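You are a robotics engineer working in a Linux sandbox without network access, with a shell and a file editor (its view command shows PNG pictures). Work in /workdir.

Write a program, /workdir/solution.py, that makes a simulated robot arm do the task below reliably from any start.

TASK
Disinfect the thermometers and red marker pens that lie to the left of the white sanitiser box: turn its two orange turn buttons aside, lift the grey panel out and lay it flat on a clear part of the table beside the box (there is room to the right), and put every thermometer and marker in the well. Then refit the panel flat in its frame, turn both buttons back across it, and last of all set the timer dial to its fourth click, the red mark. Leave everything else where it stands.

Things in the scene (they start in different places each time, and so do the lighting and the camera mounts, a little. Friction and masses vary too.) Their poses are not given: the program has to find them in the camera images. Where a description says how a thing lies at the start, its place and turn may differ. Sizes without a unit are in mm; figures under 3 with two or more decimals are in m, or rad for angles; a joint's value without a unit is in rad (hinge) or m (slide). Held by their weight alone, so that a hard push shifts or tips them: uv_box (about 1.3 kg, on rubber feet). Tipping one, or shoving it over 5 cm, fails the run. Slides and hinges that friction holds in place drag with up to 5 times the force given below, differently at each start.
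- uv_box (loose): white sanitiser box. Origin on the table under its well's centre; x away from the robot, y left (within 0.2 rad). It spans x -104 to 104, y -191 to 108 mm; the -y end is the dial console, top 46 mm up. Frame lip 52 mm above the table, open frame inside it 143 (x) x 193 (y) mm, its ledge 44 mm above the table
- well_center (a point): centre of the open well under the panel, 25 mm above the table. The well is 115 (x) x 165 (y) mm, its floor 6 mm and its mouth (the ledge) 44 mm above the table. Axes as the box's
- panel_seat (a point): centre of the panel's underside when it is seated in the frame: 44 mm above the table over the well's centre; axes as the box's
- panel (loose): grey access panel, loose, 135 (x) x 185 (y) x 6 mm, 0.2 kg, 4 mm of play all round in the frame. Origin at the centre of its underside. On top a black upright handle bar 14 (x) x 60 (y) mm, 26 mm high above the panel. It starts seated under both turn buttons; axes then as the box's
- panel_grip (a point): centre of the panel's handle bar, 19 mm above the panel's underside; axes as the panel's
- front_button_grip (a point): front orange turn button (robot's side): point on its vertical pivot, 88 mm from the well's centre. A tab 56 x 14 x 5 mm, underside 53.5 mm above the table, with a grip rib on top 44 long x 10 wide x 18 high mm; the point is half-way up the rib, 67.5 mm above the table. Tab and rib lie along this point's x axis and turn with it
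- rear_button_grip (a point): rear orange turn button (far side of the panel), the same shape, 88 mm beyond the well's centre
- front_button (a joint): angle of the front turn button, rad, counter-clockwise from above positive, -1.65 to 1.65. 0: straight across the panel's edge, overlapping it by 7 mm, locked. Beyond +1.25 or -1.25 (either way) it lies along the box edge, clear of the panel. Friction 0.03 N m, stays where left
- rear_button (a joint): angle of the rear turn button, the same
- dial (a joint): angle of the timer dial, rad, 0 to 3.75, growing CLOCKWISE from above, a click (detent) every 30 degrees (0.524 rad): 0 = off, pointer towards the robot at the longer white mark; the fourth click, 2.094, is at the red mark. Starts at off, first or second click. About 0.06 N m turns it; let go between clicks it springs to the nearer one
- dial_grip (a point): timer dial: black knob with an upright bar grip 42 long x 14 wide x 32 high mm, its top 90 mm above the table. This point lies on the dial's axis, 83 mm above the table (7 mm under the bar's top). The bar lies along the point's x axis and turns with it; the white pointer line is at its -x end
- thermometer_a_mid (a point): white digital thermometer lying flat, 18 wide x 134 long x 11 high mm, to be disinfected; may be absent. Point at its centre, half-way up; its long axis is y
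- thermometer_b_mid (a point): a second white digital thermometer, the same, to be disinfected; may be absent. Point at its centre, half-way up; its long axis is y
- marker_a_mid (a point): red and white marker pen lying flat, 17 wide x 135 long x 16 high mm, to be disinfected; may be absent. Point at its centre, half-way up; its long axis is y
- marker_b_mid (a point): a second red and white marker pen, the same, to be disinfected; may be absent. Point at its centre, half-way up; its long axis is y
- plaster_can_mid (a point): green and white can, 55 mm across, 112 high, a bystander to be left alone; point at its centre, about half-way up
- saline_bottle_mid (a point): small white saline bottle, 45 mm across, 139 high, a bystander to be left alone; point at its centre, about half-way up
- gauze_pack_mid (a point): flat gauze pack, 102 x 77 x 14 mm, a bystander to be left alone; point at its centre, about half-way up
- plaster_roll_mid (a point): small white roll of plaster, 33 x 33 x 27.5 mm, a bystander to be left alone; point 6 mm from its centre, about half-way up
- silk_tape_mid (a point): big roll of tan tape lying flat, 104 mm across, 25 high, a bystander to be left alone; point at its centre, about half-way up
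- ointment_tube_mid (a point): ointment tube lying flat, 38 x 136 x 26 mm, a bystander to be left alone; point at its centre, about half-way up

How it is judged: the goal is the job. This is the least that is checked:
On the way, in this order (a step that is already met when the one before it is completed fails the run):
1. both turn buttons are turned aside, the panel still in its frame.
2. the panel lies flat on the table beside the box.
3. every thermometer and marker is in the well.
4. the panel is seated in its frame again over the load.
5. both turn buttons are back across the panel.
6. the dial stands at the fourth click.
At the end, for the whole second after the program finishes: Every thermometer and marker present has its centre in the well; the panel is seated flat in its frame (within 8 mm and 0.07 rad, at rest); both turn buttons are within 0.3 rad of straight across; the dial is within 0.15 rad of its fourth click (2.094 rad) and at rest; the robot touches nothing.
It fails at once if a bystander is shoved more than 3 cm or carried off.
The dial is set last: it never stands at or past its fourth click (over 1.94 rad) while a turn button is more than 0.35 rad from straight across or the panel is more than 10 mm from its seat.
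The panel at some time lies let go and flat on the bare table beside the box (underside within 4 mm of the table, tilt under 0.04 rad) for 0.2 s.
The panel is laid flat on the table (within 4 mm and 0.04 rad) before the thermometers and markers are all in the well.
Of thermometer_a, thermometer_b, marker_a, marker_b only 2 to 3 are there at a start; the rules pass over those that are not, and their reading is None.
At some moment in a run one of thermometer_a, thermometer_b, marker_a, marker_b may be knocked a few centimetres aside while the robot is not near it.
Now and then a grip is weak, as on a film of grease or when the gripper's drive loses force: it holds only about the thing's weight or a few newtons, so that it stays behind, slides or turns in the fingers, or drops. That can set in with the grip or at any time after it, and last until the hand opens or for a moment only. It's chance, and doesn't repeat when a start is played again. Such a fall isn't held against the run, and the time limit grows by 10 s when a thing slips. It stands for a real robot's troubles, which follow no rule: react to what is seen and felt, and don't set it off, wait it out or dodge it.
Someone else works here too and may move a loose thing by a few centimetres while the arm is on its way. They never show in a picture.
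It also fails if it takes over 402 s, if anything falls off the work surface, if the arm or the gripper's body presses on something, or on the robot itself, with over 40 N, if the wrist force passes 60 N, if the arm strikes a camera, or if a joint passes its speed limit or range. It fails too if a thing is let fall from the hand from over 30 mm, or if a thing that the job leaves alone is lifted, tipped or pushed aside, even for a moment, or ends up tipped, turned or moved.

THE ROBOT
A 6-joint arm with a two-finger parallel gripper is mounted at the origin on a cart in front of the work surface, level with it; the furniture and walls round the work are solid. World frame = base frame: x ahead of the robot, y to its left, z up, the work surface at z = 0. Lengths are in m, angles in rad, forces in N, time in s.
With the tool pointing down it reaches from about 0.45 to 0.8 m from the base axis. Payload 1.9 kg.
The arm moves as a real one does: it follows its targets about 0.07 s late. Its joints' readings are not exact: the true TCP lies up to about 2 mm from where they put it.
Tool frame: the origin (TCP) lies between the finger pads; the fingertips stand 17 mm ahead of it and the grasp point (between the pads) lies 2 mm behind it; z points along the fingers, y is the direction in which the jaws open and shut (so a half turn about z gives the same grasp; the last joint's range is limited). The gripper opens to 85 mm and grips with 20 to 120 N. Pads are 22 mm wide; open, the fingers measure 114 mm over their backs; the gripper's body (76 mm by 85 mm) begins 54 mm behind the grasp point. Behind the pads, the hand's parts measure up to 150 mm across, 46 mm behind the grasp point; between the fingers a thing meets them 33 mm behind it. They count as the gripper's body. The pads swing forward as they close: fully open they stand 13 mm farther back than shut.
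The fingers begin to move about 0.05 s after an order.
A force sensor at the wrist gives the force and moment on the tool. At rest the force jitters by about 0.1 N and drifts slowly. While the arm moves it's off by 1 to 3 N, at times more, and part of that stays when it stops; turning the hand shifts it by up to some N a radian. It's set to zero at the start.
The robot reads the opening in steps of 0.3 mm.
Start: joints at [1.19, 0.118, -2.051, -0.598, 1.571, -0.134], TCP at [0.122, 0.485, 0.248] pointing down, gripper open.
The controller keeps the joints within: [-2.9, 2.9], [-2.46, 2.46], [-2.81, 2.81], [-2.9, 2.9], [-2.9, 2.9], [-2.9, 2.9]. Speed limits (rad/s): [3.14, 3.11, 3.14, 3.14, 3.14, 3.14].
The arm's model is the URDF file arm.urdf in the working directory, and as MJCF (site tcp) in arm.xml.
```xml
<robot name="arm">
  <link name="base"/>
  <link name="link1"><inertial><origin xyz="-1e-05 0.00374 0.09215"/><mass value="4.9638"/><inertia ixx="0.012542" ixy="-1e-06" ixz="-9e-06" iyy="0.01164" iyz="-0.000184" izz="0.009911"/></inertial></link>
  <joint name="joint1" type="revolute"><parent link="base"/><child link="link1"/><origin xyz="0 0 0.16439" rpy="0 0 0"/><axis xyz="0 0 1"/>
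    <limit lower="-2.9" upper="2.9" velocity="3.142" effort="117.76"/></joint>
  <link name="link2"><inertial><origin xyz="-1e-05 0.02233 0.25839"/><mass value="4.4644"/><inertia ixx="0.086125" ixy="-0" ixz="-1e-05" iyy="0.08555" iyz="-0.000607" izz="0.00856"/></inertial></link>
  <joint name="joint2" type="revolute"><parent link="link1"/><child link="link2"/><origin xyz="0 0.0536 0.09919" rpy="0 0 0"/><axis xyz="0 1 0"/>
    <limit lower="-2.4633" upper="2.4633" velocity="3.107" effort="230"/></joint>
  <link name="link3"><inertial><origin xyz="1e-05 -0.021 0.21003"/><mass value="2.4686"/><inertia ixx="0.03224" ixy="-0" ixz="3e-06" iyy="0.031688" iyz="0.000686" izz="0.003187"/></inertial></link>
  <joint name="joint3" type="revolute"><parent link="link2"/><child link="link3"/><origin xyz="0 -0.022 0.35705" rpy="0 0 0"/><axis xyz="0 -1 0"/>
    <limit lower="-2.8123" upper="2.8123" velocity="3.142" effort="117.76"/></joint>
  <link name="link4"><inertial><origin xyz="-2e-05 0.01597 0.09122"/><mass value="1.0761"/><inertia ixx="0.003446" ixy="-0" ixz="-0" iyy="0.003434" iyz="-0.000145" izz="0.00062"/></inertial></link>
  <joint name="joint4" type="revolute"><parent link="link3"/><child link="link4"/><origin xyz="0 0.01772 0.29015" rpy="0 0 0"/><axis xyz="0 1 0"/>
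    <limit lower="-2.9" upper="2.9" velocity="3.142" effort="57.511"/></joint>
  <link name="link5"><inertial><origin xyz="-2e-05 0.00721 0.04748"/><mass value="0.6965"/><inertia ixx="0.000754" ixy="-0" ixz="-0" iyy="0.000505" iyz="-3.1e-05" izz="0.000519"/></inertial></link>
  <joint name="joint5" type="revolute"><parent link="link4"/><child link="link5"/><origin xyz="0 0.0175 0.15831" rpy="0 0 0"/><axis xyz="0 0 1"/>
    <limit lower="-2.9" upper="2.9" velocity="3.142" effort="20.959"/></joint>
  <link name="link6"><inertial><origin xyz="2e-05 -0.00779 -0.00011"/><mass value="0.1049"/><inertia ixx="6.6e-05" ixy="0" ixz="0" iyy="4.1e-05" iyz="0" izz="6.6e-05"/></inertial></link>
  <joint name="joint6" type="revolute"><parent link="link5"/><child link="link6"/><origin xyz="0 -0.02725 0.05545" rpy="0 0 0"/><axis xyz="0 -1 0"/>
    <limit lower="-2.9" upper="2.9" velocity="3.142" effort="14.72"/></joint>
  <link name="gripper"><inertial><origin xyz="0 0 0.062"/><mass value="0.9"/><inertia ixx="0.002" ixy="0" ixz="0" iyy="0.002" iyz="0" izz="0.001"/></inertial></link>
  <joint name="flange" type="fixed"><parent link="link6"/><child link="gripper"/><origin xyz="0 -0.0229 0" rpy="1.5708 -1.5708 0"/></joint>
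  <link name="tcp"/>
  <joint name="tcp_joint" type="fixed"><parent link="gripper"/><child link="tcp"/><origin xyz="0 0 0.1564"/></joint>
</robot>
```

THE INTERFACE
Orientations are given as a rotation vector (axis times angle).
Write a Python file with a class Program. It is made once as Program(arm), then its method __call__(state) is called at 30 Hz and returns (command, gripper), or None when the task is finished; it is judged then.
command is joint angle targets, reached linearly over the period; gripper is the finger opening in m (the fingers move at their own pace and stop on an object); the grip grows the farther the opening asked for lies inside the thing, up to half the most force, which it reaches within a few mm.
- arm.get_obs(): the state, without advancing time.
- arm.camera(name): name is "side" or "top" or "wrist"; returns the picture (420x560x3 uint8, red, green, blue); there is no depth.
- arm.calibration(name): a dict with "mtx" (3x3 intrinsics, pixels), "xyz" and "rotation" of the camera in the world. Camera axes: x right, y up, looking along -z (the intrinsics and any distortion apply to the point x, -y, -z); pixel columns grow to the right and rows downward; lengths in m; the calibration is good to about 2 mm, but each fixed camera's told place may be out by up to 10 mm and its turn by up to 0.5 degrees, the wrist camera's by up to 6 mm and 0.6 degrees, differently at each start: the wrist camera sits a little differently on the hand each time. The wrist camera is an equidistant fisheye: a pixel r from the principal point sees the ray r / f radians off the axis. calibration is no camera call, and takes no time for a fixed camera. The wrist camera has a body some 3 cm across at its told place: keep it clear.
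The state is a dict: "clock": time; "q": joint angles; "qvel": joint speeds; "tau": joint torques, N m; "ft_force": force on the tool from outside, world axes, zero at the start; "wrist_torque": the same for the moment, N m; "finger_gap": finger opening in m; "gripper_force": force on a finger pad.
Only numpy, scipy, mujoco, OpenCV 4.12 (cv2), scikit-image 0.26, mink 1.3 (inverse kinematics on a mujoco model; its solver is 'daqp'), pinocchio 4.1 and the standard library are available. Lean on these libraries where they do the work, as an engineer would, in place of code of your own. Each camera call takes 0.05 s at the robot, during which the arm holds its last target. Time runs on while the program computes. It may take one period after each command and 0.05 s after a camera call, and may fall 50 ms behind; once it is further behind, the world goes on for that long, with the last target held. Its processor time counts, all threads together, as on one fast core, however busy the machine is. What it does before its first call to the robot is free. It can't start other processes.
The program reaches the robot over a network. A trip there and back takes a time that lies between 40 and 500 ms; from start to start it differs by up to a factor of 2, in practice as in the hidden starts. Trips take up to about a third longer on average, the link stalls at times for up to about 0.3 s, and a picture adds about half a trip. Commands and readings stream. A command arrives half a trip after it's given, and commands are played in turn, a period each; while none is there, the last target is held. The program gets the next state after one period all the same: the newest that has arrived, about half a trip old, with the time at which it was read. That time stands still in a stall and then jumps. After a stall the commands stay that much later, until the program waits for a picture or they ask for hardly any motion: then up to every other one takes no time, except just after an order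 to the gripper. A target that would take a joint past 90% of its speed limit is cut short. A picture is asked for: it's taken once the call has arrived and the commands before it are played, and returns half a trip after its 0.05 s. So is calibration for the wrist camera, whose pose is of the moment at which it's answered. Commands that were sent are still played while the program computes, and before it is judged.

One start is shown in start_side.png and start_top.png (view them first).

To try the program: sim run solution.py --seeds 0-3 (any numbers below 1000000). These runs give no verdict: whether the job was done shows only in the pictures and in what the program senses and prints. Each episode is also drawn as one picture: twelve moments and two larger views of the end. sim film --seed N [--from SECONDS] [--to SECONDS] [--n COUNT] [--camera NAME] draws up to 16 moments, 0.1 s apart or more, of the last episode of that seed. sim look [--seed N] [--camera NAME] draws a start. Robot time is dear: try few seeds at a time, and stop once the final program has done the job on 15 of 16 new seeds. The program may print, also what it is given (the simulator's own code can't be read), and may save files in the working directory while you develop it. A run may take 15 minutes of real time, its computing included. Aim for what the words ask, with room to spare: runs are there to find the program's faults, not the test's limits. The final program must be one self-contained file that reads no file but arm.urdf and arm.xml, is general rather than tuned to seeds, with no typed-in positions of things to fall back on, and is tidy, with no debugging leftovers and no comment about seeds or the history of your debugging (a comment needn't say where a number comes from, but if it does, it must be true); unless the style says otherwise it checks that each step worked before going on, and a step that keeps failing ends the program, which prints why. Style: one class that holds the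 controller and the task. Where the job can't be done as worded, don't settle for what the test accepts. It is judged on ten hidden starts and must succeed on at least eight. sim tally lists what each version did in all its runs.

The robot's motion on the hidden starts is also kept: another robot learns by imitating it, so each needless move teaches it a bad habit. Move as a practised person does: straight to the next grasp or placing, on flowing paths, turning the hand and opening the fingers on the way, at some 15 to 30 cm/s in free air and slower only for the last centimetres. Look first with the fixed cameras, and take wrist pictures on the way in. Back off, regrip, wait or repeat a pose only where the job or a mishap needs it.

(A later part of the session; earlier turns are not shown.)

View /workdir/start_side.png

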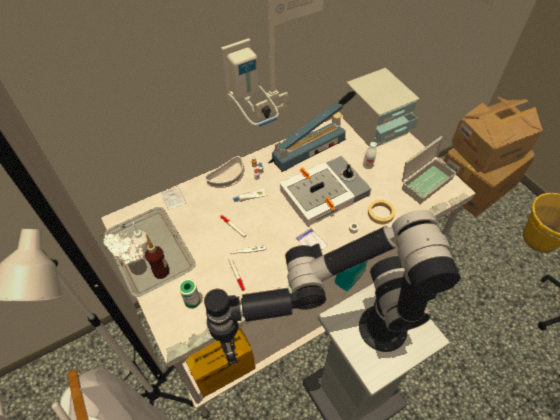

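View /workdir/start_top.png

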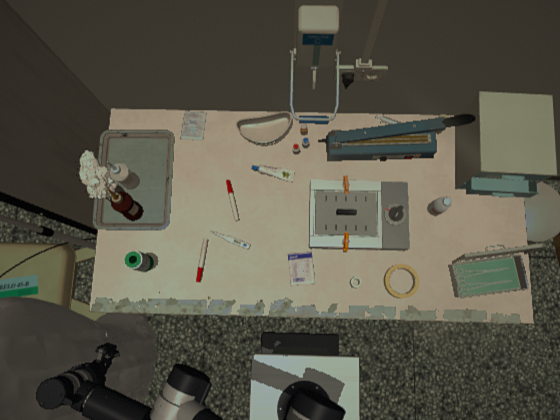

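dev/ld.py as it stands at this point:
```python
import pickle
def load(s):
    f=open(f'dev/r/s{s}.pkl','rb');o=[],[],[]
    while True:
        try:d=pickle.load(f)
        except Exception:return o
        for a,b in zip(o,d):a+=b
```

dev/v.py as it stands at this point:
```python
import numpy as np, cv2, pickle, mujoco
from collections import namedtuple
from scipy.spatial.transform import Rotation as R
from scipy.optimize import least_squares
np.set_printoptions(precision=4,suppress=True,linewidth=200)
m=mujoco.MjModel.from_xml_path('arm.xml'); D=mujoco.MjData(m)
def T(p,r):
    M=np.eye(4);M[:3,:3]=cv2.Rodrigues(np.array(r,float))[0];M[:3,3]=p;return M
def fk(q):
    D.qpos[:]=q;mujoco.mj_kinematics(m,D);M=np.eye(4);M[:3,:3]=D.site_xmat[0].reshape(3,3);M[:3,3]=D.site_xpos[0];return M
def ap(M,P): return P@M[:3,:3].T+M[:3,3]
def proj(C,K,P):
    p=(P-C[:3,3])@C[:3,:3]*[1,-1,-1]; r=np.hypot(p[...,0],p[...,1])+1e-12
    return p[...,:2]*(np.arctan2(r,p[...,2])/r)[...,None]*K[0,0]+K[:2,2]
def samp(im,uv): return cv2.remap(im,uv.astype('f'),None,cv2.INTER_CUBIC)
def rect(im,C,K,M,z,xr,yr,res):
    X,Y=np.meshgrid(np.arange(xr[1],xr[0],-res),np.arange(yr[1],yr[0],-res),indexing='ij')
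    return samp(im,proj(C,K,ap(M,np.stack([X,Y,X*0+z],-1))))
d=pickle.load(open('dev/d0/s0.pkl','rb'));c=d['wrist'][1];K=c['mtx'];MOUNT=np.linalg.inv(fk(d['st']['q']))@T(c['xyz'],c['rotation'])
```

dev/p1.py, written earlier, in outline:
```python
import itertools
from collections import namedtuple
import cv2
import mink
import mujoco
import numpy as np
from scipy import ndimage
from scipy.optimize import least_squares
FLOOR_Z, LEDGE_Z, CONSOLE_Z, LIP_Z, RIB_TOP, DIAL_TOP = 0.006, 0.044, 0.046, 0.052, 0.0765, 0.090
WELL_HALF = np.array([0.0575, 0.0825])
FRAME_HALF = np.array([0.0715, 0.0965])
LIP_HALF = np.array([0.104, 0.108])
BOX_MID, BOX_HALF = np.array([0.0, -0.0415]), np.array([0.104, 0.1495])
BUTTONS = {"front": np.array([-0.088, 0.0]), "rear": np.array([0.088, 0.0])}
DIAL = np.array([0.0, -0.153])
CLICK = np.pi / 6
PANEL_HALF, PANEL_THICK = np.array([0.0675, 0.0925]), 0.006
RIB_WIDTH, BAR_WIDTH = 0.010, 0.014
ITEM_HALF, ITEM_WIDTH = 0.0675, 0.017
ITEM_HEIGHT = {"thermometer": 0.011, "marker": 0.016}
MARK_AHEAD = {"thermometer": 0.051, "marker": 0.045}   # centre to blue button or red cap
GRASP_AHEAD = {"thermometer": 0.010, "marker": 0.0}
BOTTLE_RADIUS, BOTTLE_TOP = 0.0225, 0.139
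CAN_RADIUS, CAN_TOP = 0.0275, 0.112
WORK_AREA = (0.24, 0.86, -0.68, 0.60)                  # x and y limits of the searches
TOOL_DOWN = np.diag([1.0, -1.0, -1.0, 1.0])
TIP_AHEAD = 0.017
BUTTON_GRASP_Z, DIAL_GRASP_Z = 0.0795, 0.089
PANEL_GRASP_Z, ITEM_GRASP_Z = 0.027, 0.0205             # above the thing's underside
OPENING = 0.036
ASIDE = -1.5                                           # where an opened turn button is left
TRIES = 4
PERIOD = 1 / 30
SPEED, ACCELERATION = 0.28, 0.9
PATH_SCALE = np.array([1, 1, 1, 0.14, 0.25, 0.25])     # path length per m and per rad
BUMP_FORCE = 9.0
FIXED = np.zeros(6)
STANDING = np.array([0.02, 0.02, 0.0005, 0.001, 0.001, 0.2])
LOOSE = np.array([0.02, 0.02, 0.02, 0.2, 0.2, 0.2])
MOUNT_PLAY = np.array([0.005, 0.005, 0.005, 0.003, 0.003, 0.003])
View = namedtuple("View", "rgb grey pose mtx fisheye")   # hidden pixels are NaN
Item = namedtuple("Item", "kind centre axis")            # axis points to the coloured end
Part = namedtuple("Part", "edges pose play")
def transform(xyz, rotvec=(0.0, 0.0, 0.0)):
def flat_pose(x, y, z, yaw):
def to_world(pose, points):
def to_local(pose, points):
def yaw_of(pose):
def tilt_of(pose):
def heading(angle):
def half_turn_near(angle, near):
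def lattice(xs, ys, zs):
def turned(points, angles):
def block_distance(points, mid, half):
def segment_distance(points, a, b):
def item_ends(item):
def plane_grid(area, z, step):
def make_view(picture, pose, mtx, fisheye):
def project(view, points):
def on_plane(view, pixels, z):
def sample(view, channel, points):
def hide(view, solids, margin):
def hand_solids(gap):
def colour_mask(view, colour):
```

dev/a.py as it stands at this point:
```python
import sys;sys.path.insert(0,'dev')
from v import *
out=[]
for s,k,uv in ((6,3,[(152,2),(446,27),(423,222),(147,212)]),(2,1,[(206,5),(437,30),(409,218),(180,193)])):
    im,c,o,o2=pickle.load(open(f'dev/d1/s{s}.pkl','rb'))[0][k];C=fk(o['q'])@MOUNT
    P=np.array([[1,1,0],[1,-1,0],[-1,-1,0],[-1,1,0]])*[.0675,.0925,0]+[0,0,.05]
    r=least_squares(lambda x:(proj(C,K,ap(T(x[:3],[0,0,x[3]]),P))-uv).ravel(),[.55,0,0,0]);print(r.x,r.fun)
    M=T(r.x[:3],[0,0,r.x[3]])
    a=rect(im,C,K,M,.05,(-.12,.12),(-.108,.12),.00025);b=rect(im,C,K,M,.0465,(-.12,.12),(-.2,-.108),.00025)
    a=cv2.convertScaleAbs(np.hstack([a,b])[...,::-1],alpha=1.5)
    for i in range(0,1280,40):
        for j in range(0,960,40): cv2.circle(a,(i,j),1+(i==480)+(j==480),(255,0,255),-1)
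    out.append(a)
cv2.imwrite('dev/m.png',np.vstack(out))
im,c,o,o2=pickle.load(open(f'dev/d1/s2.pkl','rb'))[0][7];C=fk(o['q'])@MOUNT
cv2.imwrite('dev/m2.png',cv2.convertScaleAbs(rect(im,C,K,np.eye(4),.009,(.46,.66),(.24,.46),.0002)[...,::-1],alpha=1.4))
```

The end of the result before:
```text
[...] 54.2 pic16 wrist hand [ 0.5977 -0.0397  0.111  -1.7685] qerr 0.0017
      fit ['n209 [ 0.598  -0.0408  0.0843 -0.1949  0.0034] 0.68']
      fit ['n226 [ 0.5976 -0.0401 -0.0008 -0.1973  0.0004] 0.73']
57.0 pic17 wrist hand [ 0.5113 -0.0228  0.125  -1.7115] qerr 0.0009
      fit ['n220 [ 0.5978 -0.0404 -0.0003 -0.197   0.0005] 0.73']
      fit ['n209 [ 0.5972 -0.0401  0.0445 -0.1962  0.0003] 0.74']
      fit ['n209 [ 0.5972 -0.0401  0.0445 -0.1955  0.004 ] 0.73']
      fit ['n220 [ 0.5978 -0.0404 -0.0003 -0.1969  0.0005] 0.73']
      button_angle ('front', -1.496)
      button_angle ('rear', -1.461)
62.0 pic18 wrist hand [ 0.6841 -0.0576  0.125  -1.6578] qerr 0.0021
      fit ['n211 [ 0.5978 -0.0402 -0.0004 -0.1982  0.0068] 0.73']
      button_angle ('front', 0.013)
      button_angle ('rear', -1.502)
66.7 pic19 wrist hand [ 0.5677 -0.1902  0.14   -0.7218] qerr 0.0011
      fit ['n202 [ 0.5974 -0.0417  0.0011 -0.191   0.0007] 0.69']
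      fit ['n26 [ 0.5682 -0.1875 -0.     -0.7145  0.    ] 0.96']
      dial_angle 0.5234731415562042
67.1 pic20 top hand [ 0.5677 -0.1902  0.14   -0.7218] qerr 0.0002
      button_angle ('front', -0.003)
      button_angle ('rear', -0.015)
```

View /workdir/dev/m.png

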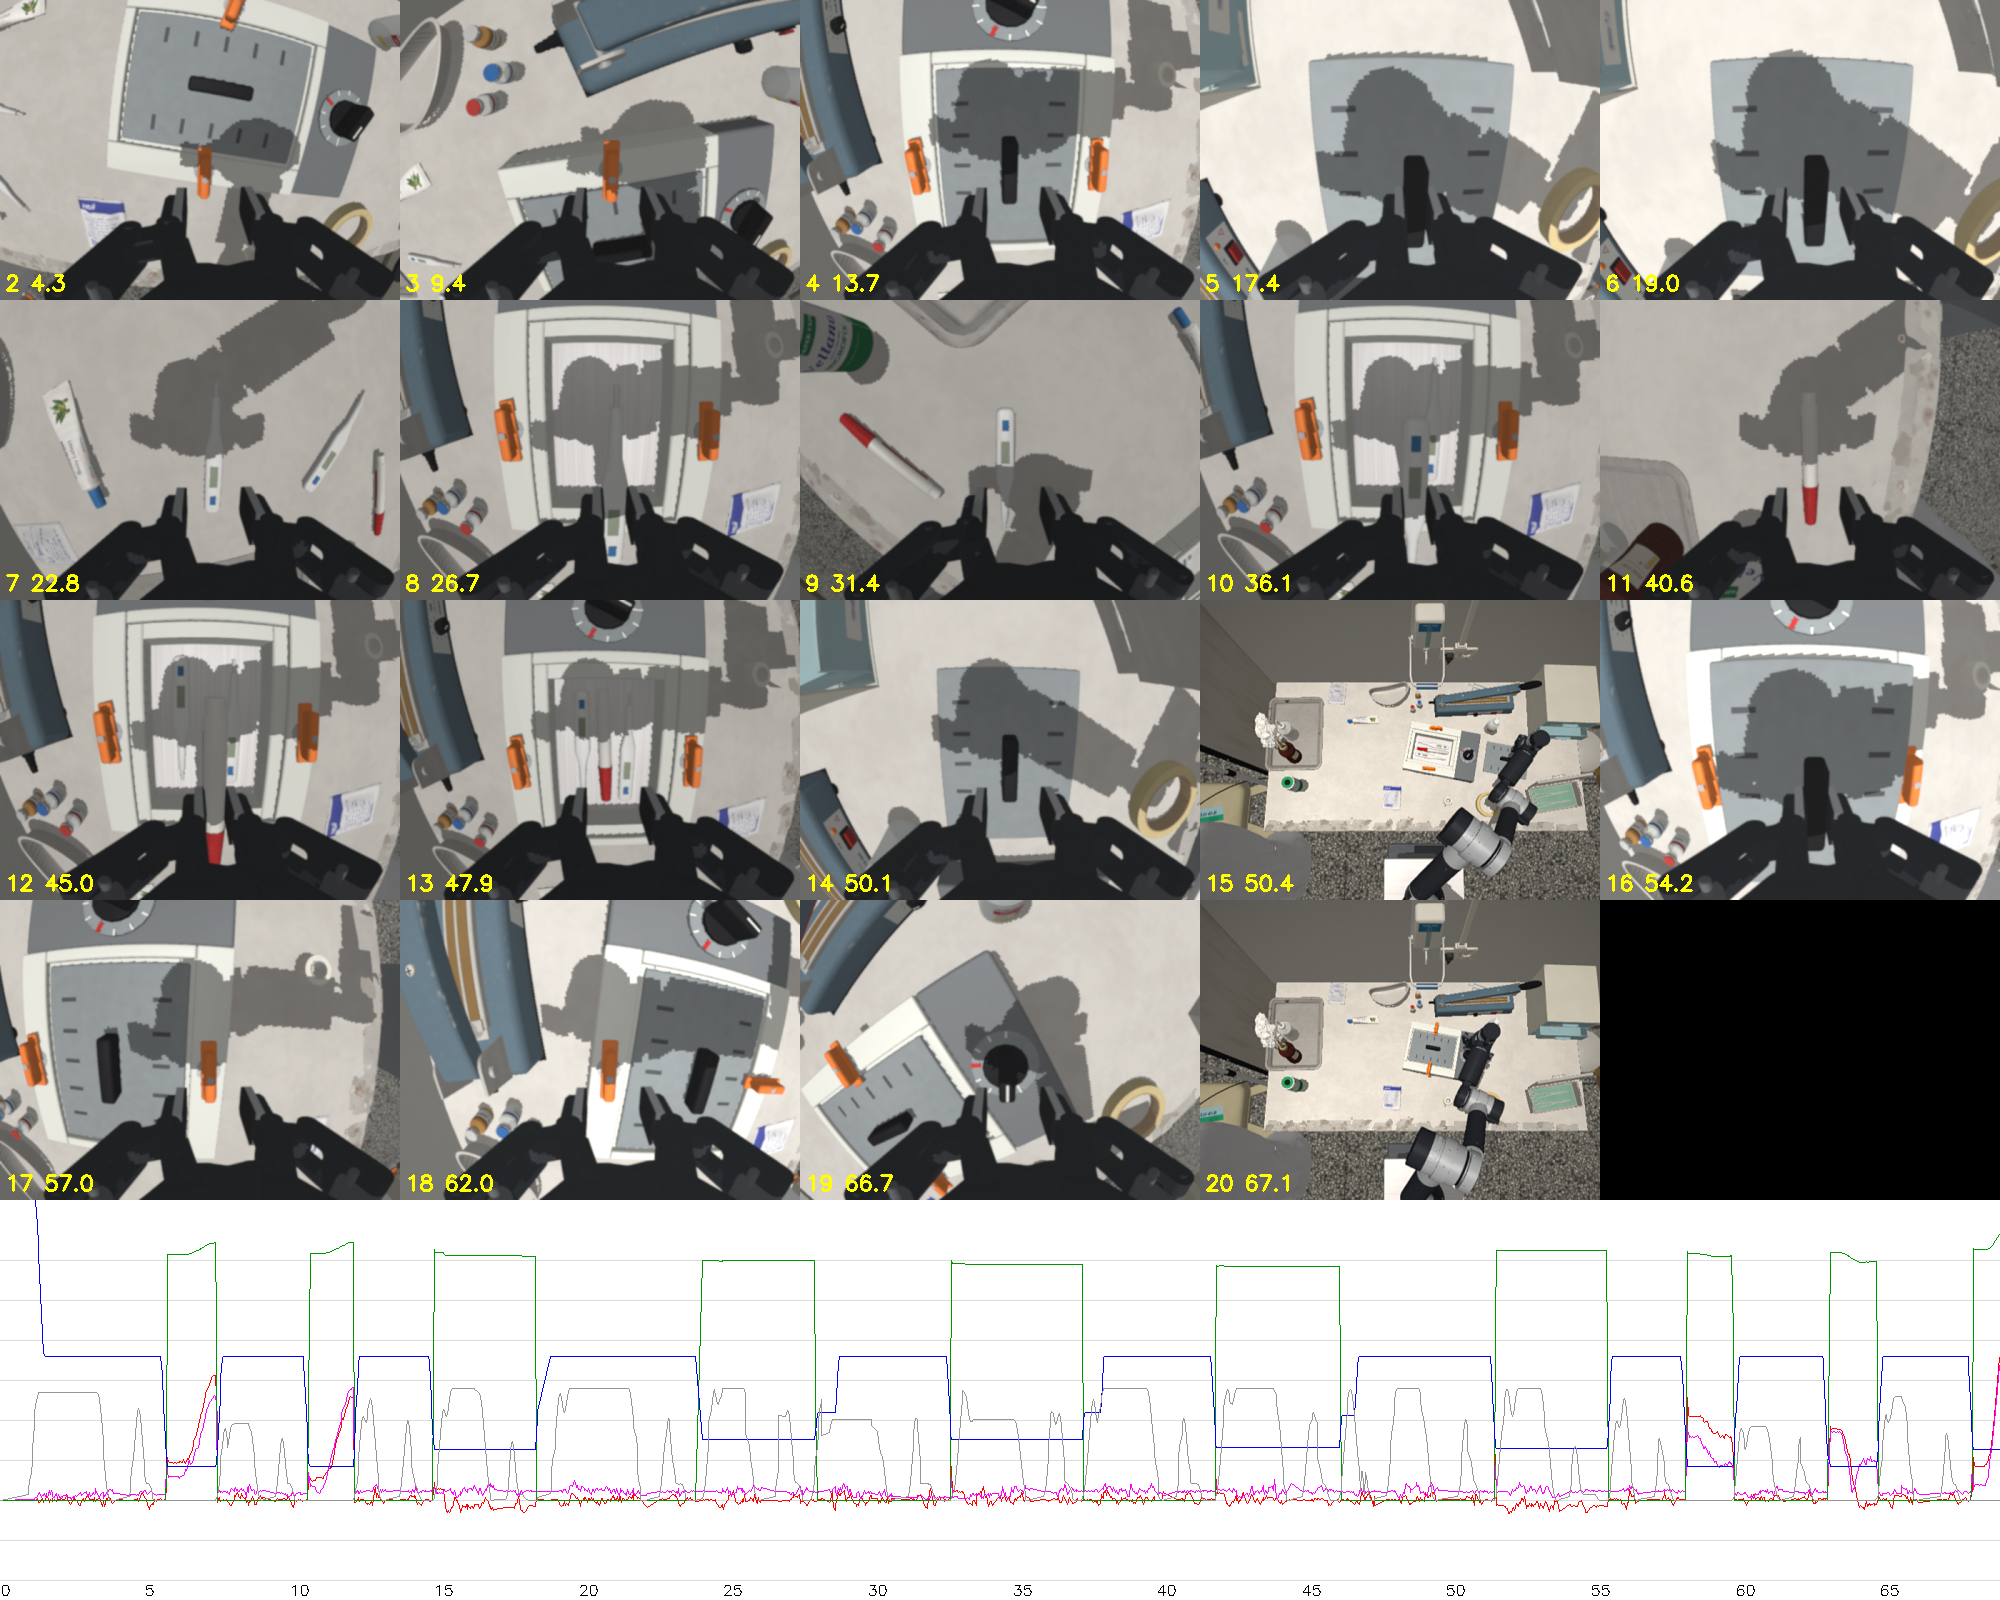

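```bash
cd /workdir; cat > dev/ft.py <<'E'
import sys;from ld import load
from v import fk,np
from p1 import heading
pics,log,L=load(sys.argv[1]);R=[tuple(map(float,a.split(','))) for a in sys.argv[2:]]
np.set_printoptions(precision=1)
for a,b in R:
  print()
  for st,r,h in log[::3]:
    if a<st['clock']<b:
        H=fk(st['q']);print(f"{st['clock']:.2f} yaw {np.arctan2(H[1,0],H[0,0]):.2f} err",(H[:3,3]-h[:3])*1e3,'tilt',H[:2,2]*1e3,'F',st['ft_force'],'Ftool',H[:3,:3].T@st['ft_force'],f"Mz {st['wrist_torque'][2]:.2f} gap {st['finger_gap']*1e3:.1f} {st['gripper_force']:.0f} cmd {r[1]*1e3 if r else 0:.1f} z {h[2]:.4f}")
E
python3 dev/ft.py 0 5.0,7.4 57.5,59.7 67.8,70
```

```text

5.02 yaw -0.05 err [ 8.5 -2.2 48.7] tilt [ 6.3 -1.1] F [ 1.7 -1.8  0.5] Ftool [ 1.8  1.7 -0.5] Mz -0.02 gap 35.9 0 cmd 36.0 z 0.0863
5.16 yaw -0.06 err [ 0.4 -0.7 20.8] tilt [-1.5  0.3] F [-0.7 -1.7 -2.4] Ftool [-0.6  1.7  2.4] Mz -0.02 gap 35.9 0 cmd 36.0 z 0.0823
5.26 yaw -0.06 err [-0.4 -0.6  8.9] tilt [-5.9  1. ] F [ 1.  -1.5 -0.8] Ftool [1.1 1.5 0.7] Mz -0.01 gap 35.9 0 cmd 36.0 z 0.0798
5.35 yaw -0.06 err [ 0.2 -0.7  4.5] tilt [-3.6  0.7] F [ 1.  -0.9  0.1] Ftool [ 1.   0.8 -0.1] Mz -0.00 gap 35.9 0 cmd 0.0 z 0.0795
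5.44 yaw -0.06 err [ 0.8 -0.8  2.8] tilt [ 0.6 -0.1] F [ 0.8 -1.1  0.2] Ftool [ 0.8  1.  -0.2] Mz -0.03 gap 35.9 0 cmd 0.0 z 0.0795
5.52 yaw -0.06 err [ 0.7 -0.8  1.4] tilt [ 1.  -0.2] F [ 0.6 -1.3  0.2] Ftool [ 0.7  1.3 -0.2] Mz -0.02 gap 35.9 0 cmd 0.0 z 0.0795
5.66 yaw -0.06 err [ 0.3 -0.7  0.4] tilt [ 0.5 -0.1] F [ 1.  -1.  -0.1] Ftool [1.1 0.9 0.1] Mz -0.01 gap 23.9 0 cmd 0.0 z 0.0795
5.75 yaw -0.06 err [ 0.3 -0.5  0.4] tilt [0.8 0.6] F [1.  9.  3.6] Ftool [ 0.5 -9.1 -3.6] Mz 0.03 gap 10.2 6 cmd 0.0 z 0.0795
5.85 yaw -0.06 err [ 0.4 -0.2  0.5] tilt [1.6 1.2] F [-4.7  3.6  9.4] Ftool [-4.9 -3.3 -9.4] Mz 0.03 gap 8.3 61 cmd 0.0 z 0.0795
5.95 yaw -0.06 err [ 0.4 -0.2  0.5] tilt [1.6 1.2] F [-4.6  3.5  9.3] Ftool [-4.8 -3.3 -9.3] Mz 0.02 gap 8.3 61 cmd 0.0 z 0.0795
6.06 yaw -0.06 err [ 0.4 -0.2  0.5] tilt [1.6 1.2] F [-4.6  3.5  9.3] Ftool [-4.8 -3.3 -9.3] Mz 0.04 gap 8.3 61 cmd 0.0 z 0.0795
6.16 yaw -0.07 err [ 0.4 -0.2  0.5] tilt [1.6 1.2] F [-4.9  3.2  9.5] Ftool [-5.1 -2.9 -9.5] Mz 0.04 gap 8.3 61 cmd 0.0 z 0.0795
6.24 yaw -0.12 err [ 0.4 -0.3  0.5] tilt [1.6 1.1] F [-5.4  2.1  9.5] Ftool [-5.6 -1.4 -9.5] Mz 0.04 gap 8.3 61 cmd 0.0 z 0.0795
6.35 yaw -0.24 err [ 0.4 -0.3  0.5] tilt [1.6 1. ] F [-6.  -0.6 10.1] Ftool [ -5.7   2.  -10.1] Mz 0.06 gap 8.3 61 cmd 0.0 z 0.0795
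6.46 yaw -0.39 err [ 0.3 -0.4  0.5] tilt [1.5 0.6] F [-7.1 -1.8  9.7] Ftool [-5.8  4.4 -9.7] Mz 0.04 gap 8.3 61 cmd 0.0 z 0.0795
6.54 yaw -0.51 err [ 0.3 -0.5  0.5] tilt [1.4 0.3] F [-9.  -3.2 10.9] Ftool [ -6.2   7.2 -10.9] Mz 0.05 gap 8.3 62 cmd 0.0 z 0.0795
6.65 yaw -0.68 err [ 0.2 -0.6  0.5] tilt [ 1.3 -0.1] F [-8.8 -3.5 12.6] Ftool [ -4.6   8.3 -12.6] Mz 0.05 gap 8.3 62 cmd 0.0 z 0.0795
6.74 yaw -0.83 err [ 0.2 -0.6  0.5] tilt [ 1.1 -0.5] F [-10.5  -4.1  15.3] Ftool [ -4.1  10.5 -15.3] Mz 0.04 gap 8.3 62 cmd 0.0 z 0.0795
6.85 yaw -1.00 err [ 0.1 -0.7  0.4] tilt [ 0.9 -0.8] F [-12.4  -4.5  18.6] Ftool [ -3.   12.8 -18.6] Mz 0.04 gap 8.3 62 cmd 0.0 z 0.0795
6.95 yaw -1.15 err [ 0.  -0.8  0.4] tilt [ 0.8 -1.1] F [-16.1  -4.4  21.2] Ftool [ -2.4  16.5 -21.2] Mz 0.05 gap 8.3 63 cmd 0.0 z 0.0795
7.06 yaw -1.32 err [-0.1 -0.8  0.4] tilt [ 0.6 -1.4] F [-19.2  -4.6  24.8] Ftool [ -0.1  19.8 -24.8] Mz 0.05 gap 8.3 63 cmd 0.0 z 0.0795
7.14 yaw -1.45 err [-0.1 -0.8  0.4] tilt [ 0.5 -1.5] F [-21.9  -3.9  27.4] Ftool [  1.4  22.2 -27.4] Mz 0.05 gap 8.3 64 cmd 0.0 z 0.0795
7.25 yaw -1.60 err [-0.2 -0.8  0.3] tilt [ 0.5 -1.6] F [-24.1  -3.9  28.5] Ftool [  4.7  24.  -28.5] Mz 0.05 gap 8.3 64 cmd 36.0 z 0.0795
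7.36 yaw -1.68 err [-0.3 -0.8  0.3] tilt [ 0.4 -1.6] F [-25.1  -4.1  30.9] Ftool [  6.8  24.5 -30.9] Mz 0.05 gap 8.3 64 cmd 36.0 z 0.0795

57.59 yaw -1.70 err [ 2.2 -0.  36.8] tilt [10.2 -1.5] F [ 0.  -2.4  0.6] Ftool [ 2.4 -0.3 -0.6] Mz -0.03 gap 35.9 0 cmd 36.0 z 0.0862
57.70 yaw -1.69 err [ 1.9  0.1 29. ] tilt [ 8.4 -1.2] F [-1.4 -1.8  0.5] Ftool [ 2.   1.1 -0.5] Mz -0.01 gap 35.9 0 cmd 36.0 z 0.0822
57.78 yaw -1.69 err [ 1.2  0.2 18.1] tilt [ 4.9 -0.6] F [-0.5 -2.  -0.3] Ftool [2.1 0.3 0.3] Mz -0.03 gap 35.9 0 cmd 36.0 z 0.0797
57.91 yaw -1.69 err [-0.3  0.4  6. ] tilt [-1.8  0.6] F [-0.4 -2.1 -0.6] Ftool [2.1 0.1 0.6] Mz -0.02 gap 35.9 0 cmd 0.0 z 0.0795
58.00 yaw -1.69 err [0.5 0.3 3.7] tilt [ 1.7 -0. ] F [ 0.1 -1.7  0.6] Ftool [ 1.7 -0.3 -0.6] Mz -0.01 gap 35.9 0 cmd 0.0 z 0.0795
58.09 yaw -1.69 err [0.6 0.3 1.5] tilt [ 2.2 -0.1] F [-0.2 -2.1  0.2] Ftool [ 2.1 -0.1 -0.2] Mz -0.01 gap 35.9 0 cmd 0.0 z 0.0795
58.21 yaw -1.69 err [0.2 0.2 0.4] tilt [ 0.7 -0.4] F [-0.4 -2.2  0.2] Ftool [ 2.2  0.1 -0.2] Mz -0.02 gap 26.5 0 cmd 0.0 z 0.0795
58.27 yaw -1.69 err [0.2 0.2 0.4] tilt [ 0.8 -0.4] F [-0.4 -2.1  0.2] Ftool [ 2.1  0.1 -0.2] Mz -0.04 gap 16.3 0 cmd 0.0 z 0.0795
58.38 yaw -1.69 err [0.  0.3 0.4] tilt [ 1.1 -0.6] F [-16.8   0.8  21.2] Ftool [  1.2  16.8 -21.2] Mz -0.06 gap 8.3 62 cmd 0.0 z 0.0795
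58.48 yaw -1.69 err [-0.   0.3  0.4] tilt [ 1.1 -0.6] F [-15.7   0.5  20.8] Ftool [  1.4  15.6 -20.8] Mz -0.06 gap 8.3 62 cmd 0.0 z 0.0795
58.60 yaw -1.69 err [-0.   0.3  0.4] tilt [ 1.2 -0.6] F [-15.7   0.6  20.9] Ftool [  1.3  15.7 -20.9] Mz -0.07 gap 8.3 62 cmd 0.0 z 0.0795
58.69 yaw -1.69 err [-0.   0.3  0.4] tilt [ 1.2 -0.6] F [-16.    0.8  20.9] Ftool [  1.1  16.  -20.9] Mz -0.08 gap 8.3 62 cmd 0.0 z 0.0795
58.77 yaw -1.65 err [-0.   0.3  0.4] tilt [ 1.2 -0.6] F [-15.5   0.2  21. ] Ftool [  1.1  15.4 -21. ] Mz -0.09 gap 8.3 62 cmd 0.0 z 0.0795
58.90 yaw -1.53 err [0.  0.3 0.4] tilt [ 1.2 -0.6] F [-13.3   0.9  20.4] Ftool [ -1.5  13.2 -20.4] Mz -0.08 gap 8.3 61 cmd 0.0 z 0.0795
58.98 yaw -1.42 err [0.  0.3 0.4] tilt [ 1.2 -0.6] F [-13.4   0.9  19.7] Ftool [ -2.9  13.1 -19.7] Mz -0.10 gap 8.3 61 cmd 0.0 z 0.0795
59.11 yaw -1.21 err [0.  0.3 0.4] tilt [ 1.4 -0.5] F [-12.    1.3  17.8] Ftool [ -5.5  10.7 -17.8] Mz -0.08 gap 8.3 61 cmd 0.0 z 0.0795
59.20 yaw -1.06 err [0.1 0.3 0.4] tilt [ 1.4 -0.5] F [-10.4   2.5  17.2] Ftool [ -7.3   7.9 -17.2] Mz -0.06 gap 8.3 61 cmd 0.0 z 0.0795
59.30 yaw -0.91 err [0.1 0.3 0.4] tilt [ 1.4 -0.5] F [-8.9  3.3 16.7] Ftool [ -8.1   4.9 -16.7] Mz -0.07 gap 8.3 61 cmd 0.0 z 0.0795
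59.39 yaw -0.76 err [0.1 0.3 0.5] tilt [ 1.4 -0.4] F [-8.1  3.4 17.1] Ftool [ -8.1   3.1 -17.1] Mz -0.07 gap 8.3 61 cmd 0.0 z 0.0795
59.48 yaw -0.62 err [0.1 0.4 0.5] tilt [ 1.4 -0.4] F [-8.1  2.9 15.7] Ftool [ -8.3   2.3 -15.7] Mz -0.07 gap 8.3 61 cmd 0.0 z 0.0795
59.59 yaw -0.45 err [0.1 0.4 0.5] tilt [ 1.5 -0.3] F [-7.3  4.3 15.9] Ftool [ -8.4  -0.7 -15.9] Mz -0.07 gap 8.3 61 cmd 0.0 z 0.0795
59.67 yaw -0.34 err [0.1 0.4 0.5] tilt [ 1.5 -0.3] F [-6.4  6.3 16.3] Ftool [ -8.2  -3.8 -16.3] Mz -0.08 gap 8.3 61 cmd 36.0 z 0.0795

67.83 yaw -0.71 err [-0.1  0.7  5.7] tilt [-0.8  0.1] F [ 0.8 -1.5 -0.4] Ftool [1.6 0.6 0.4] Mz -0.02 gap 35.9 0 cmd 0.0 z 0.0890
67.92 yaw -0.71 err [0.6 0.2 4.4] tilt [ 2.2 -1.3] F [ 0.6 -1.9  0.4] Ftool [ 1.7  1.1 -0.4] Mz -0.01 gap 35.9 0 cmd 0.0 z 0.0890
68.03 yaw -0.71 err [ 0.6 -0.   1.8] tilt [ 2.3 -1.3] F [ 0.7 -1.8 -0.1] Ftool [1.7 0.9 0.1] Mz -0.02 gap 35.9 0 cmd 0.0 z 0.0890
68.12 yaw -0.71 err [0.1 0.1 0.4] tilt [ 0.4 -0.4] F [ 0.5 -1.7 -0.1] Ftool [1.5 1.  0.1] Mz -0.01 gap 28.9 0 cmd 0.0 z 0.0890
68.22 yaw -0.71 err [0.6 0.7 0.6] tilt [3.  2.7] F [5.1 9.  2.4] Ftool [ -2.1 -10.1  -2.4] Mz -0.06 gap 13.9 6 cmd 0.0 z 0.0890
68.28 yaw -0.71 err [0.7 0.7 0.7] tilt [3.3 2.3] F [-1.7  3.3  8.6] Ftool [-3.4 -1.4 -8.6] Mz -0.01 gap 12.6 63 cmd 0.0 z 0.0890
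68.42 yaw -0.71 err [0.7 0.6 0.7] tilt [3.3 2.3] F [-1.7  3.5  8.4] Ftool [-3.5 -1.6 -8.3] Mz -0.02 gap 12.6 63 cmd 0.0 z 0.0890
68.53 yaw -0.71 err [0.7 0.6 0.7] tilt [3.3 2.3] F [-1.7  3.3  8.3] Ftool [-3.5 -1.4 -8.3] Mz -0.01 gap 12.6 63 cmd 0.0 z 0.0890
68.63 yaw -0.72 err [0.7 0.6 0.7] tilt [3.2 2.3] F [-1.9  3.1  8.4] Ftool [-3.5 -1.1 -8.4] Mz 0.00 gap 12.6 63 cmd 0.0 z 0.0890
68.70 yaw -0.75 err [0.7 0.6 0.7] tilt [3.1 2.1] F [-3.6  2.8  8.9] Ftool [-4.5  0.3 -8.9] Mz 0.02 gap 12.6 63 cmd 0.0 z 0.0890
68.81 yaw -0.85 err [0.5 0.4 0.7] tilt [2.6 1.1] F [-8.4  2.8 11.2] Ftool [ -7.6   4.4 -11.3] Mz 0.07 gap 12.6 63 cmd 0.0 z 0.0890
68.90 yaw -0.99 err [0.3 0.1 0.6] tilt [ 1.8 -0. ] F [-14.3   2.7  16. ] Ftool [-10.1  10.4 -16. ] Mz 0.05 gap 12.6 64 cmd 0.0 z 0.0890
69.03 yaw -1.20 err [-0.1 -0.2  0.5] tilt [ 0.9 -1.2] F [-24.8   4.9  26.9] Ftool [-13.6  21.2 -27. ] Mz 0.02 gap 12.6 65 cmd 0.0 z 0.0890
69.12 yaw -1.34 err [-0.3 -0.4  0.4] tilt [ 0.3 -1.7] F [-32.8   7.   35.5] Ftool [-14.2  30.3 -35.6] Mz 0.13 gap 12.6 66 cmd 0.0 z 0.0890
```

```bash
cd /workdir; cat > dev/ov.py <<'E'
import sys;from ld import load
from v import fk,K
from p1 import *
def getview(p):
    st=p['st'];H=fk(st['q']-.04*st['qvel']);return hide(make_view(p['im'],H@p['mount'],K,True),[to_world(H,s) for s in hand_solids(st['finger_gap'])],3),H
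def overlay(p,v,parts):
    a=cv2.resize(cv2.convertScaleAbs(p['im'][...,::-1],alpha=1.4),None,fx=2,fy=2,interpolation=cv2.INTER_CUBIC)
    for model,pose in parts:
        e=model_part(v,model,pose).edges
        for q in match_edges(v,e,pose,.002)[1]:cv2.circle(a,tuple(np.int32((q*2+.5).round()).tolist()),1,(0,255,0),-1)
        for q in project(v,to_world(pose,e[:,0])):cv2.circle(a,tuple(np.int32((q*2+.5).round()).tolist()),1,(0,0,255),-1)
    return a[:740,60:1060]
if __name__=='__main__':
  ims=[]
  for arg in sys.argv[1:]:
    s,k,w=arg.split(',');pics=load(s)[0];k=int(k);p=pics[k];v,H=getview(p);n=pics[min(k+1,len(pics)-1)]
    ims.append(overlay(p,v,[(box_edges,n['box']) if w=='b' else (panel_edges,n['panel'])]))
  cv2.imwrite('dev/m.png',np.vstack([np.hstack(ims[i:i+2]) for i in range(0,len(ims),2)]))
E
python3 dev/ov.py 0,19,b 0,4,p 0,13,b 0,3,b
```

View /workdir/dev/m.png

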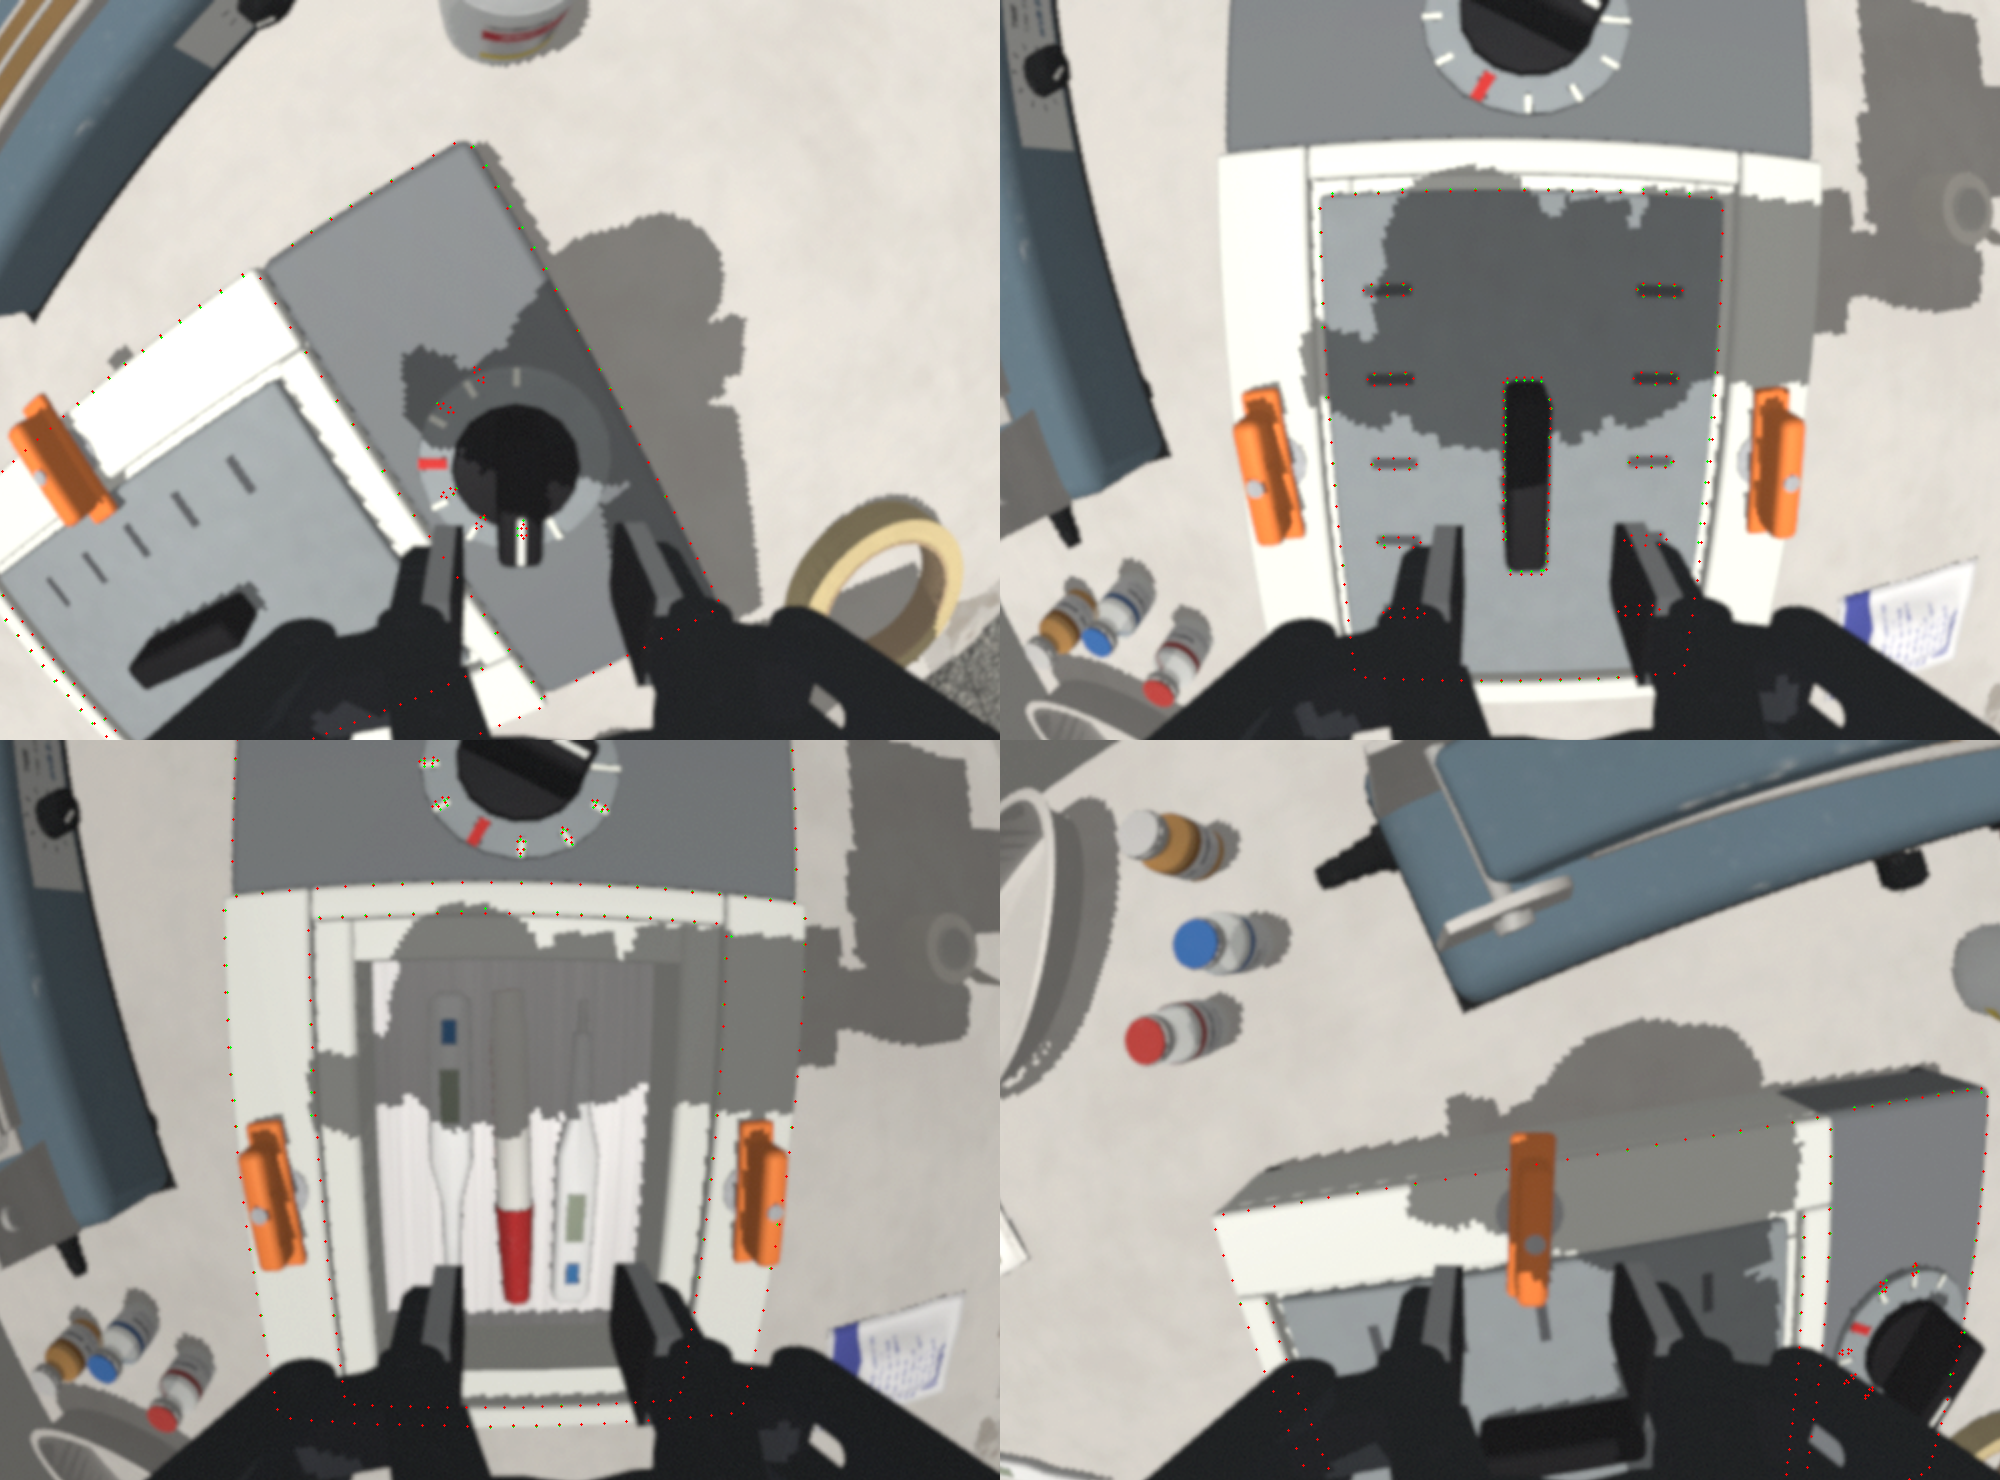

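```bash
cd /workdir; cat > dev/a.py <<'E'
from ov import *
pics,log,L=load(0);p=pics[19];v,H=getview(p);print(p['st']['q']-p['qc'],p['st']['qvel'])
ims=[]
for b in (p['box'],pics[20]['box'],search(v,model_part(v,box_edges,p['box']).edges,p['box'],.05,np.arange(-.2,.21,.04))):
    print(b[:3,3],yaw_of(b));(f,),_,s=fit(v,[model_part(v,box_edges,b)]);print('  ',f[:3,3],yaw_of(f),s)
    ims.append(cv2.resize(overlay(p,v,[(box_edges,b)])[120:600,230:660],None,fx=1.55,fy=1.55))
cv2.imwrite('dev/m.png',np.hstack(ims))
E
python3 dev/a.py
```

View /workdir/dev/m.png

```text
[ 0.      0.0011  0.0011  0.0007 -0.0002 -0.0006] [-0.0021 -0.0024  0.0006 -0.0036 -0.0029  0.0053]
[ 0.5978 -0.0402  0.    ] -0.19821184072840084
   [ 0.5974 -0.0417  0.0011] -0.19100915426695636 [np.float64(0.6923076923076923)]
[ 0.5974 -0.0417  0.    ] -0.19100915426695633
   [ 0.5974 -0.0417  0.001 ] -0.1909714651407061 [np.float64(0.6846153846153846)]
[ 0.5974 -0.0421  0.    ] -0.19821184072840084
   [ 0.5974 -0.0417  0.001 ] -0.1909402076100324 [np.float64(0.6846153846153846)]
```

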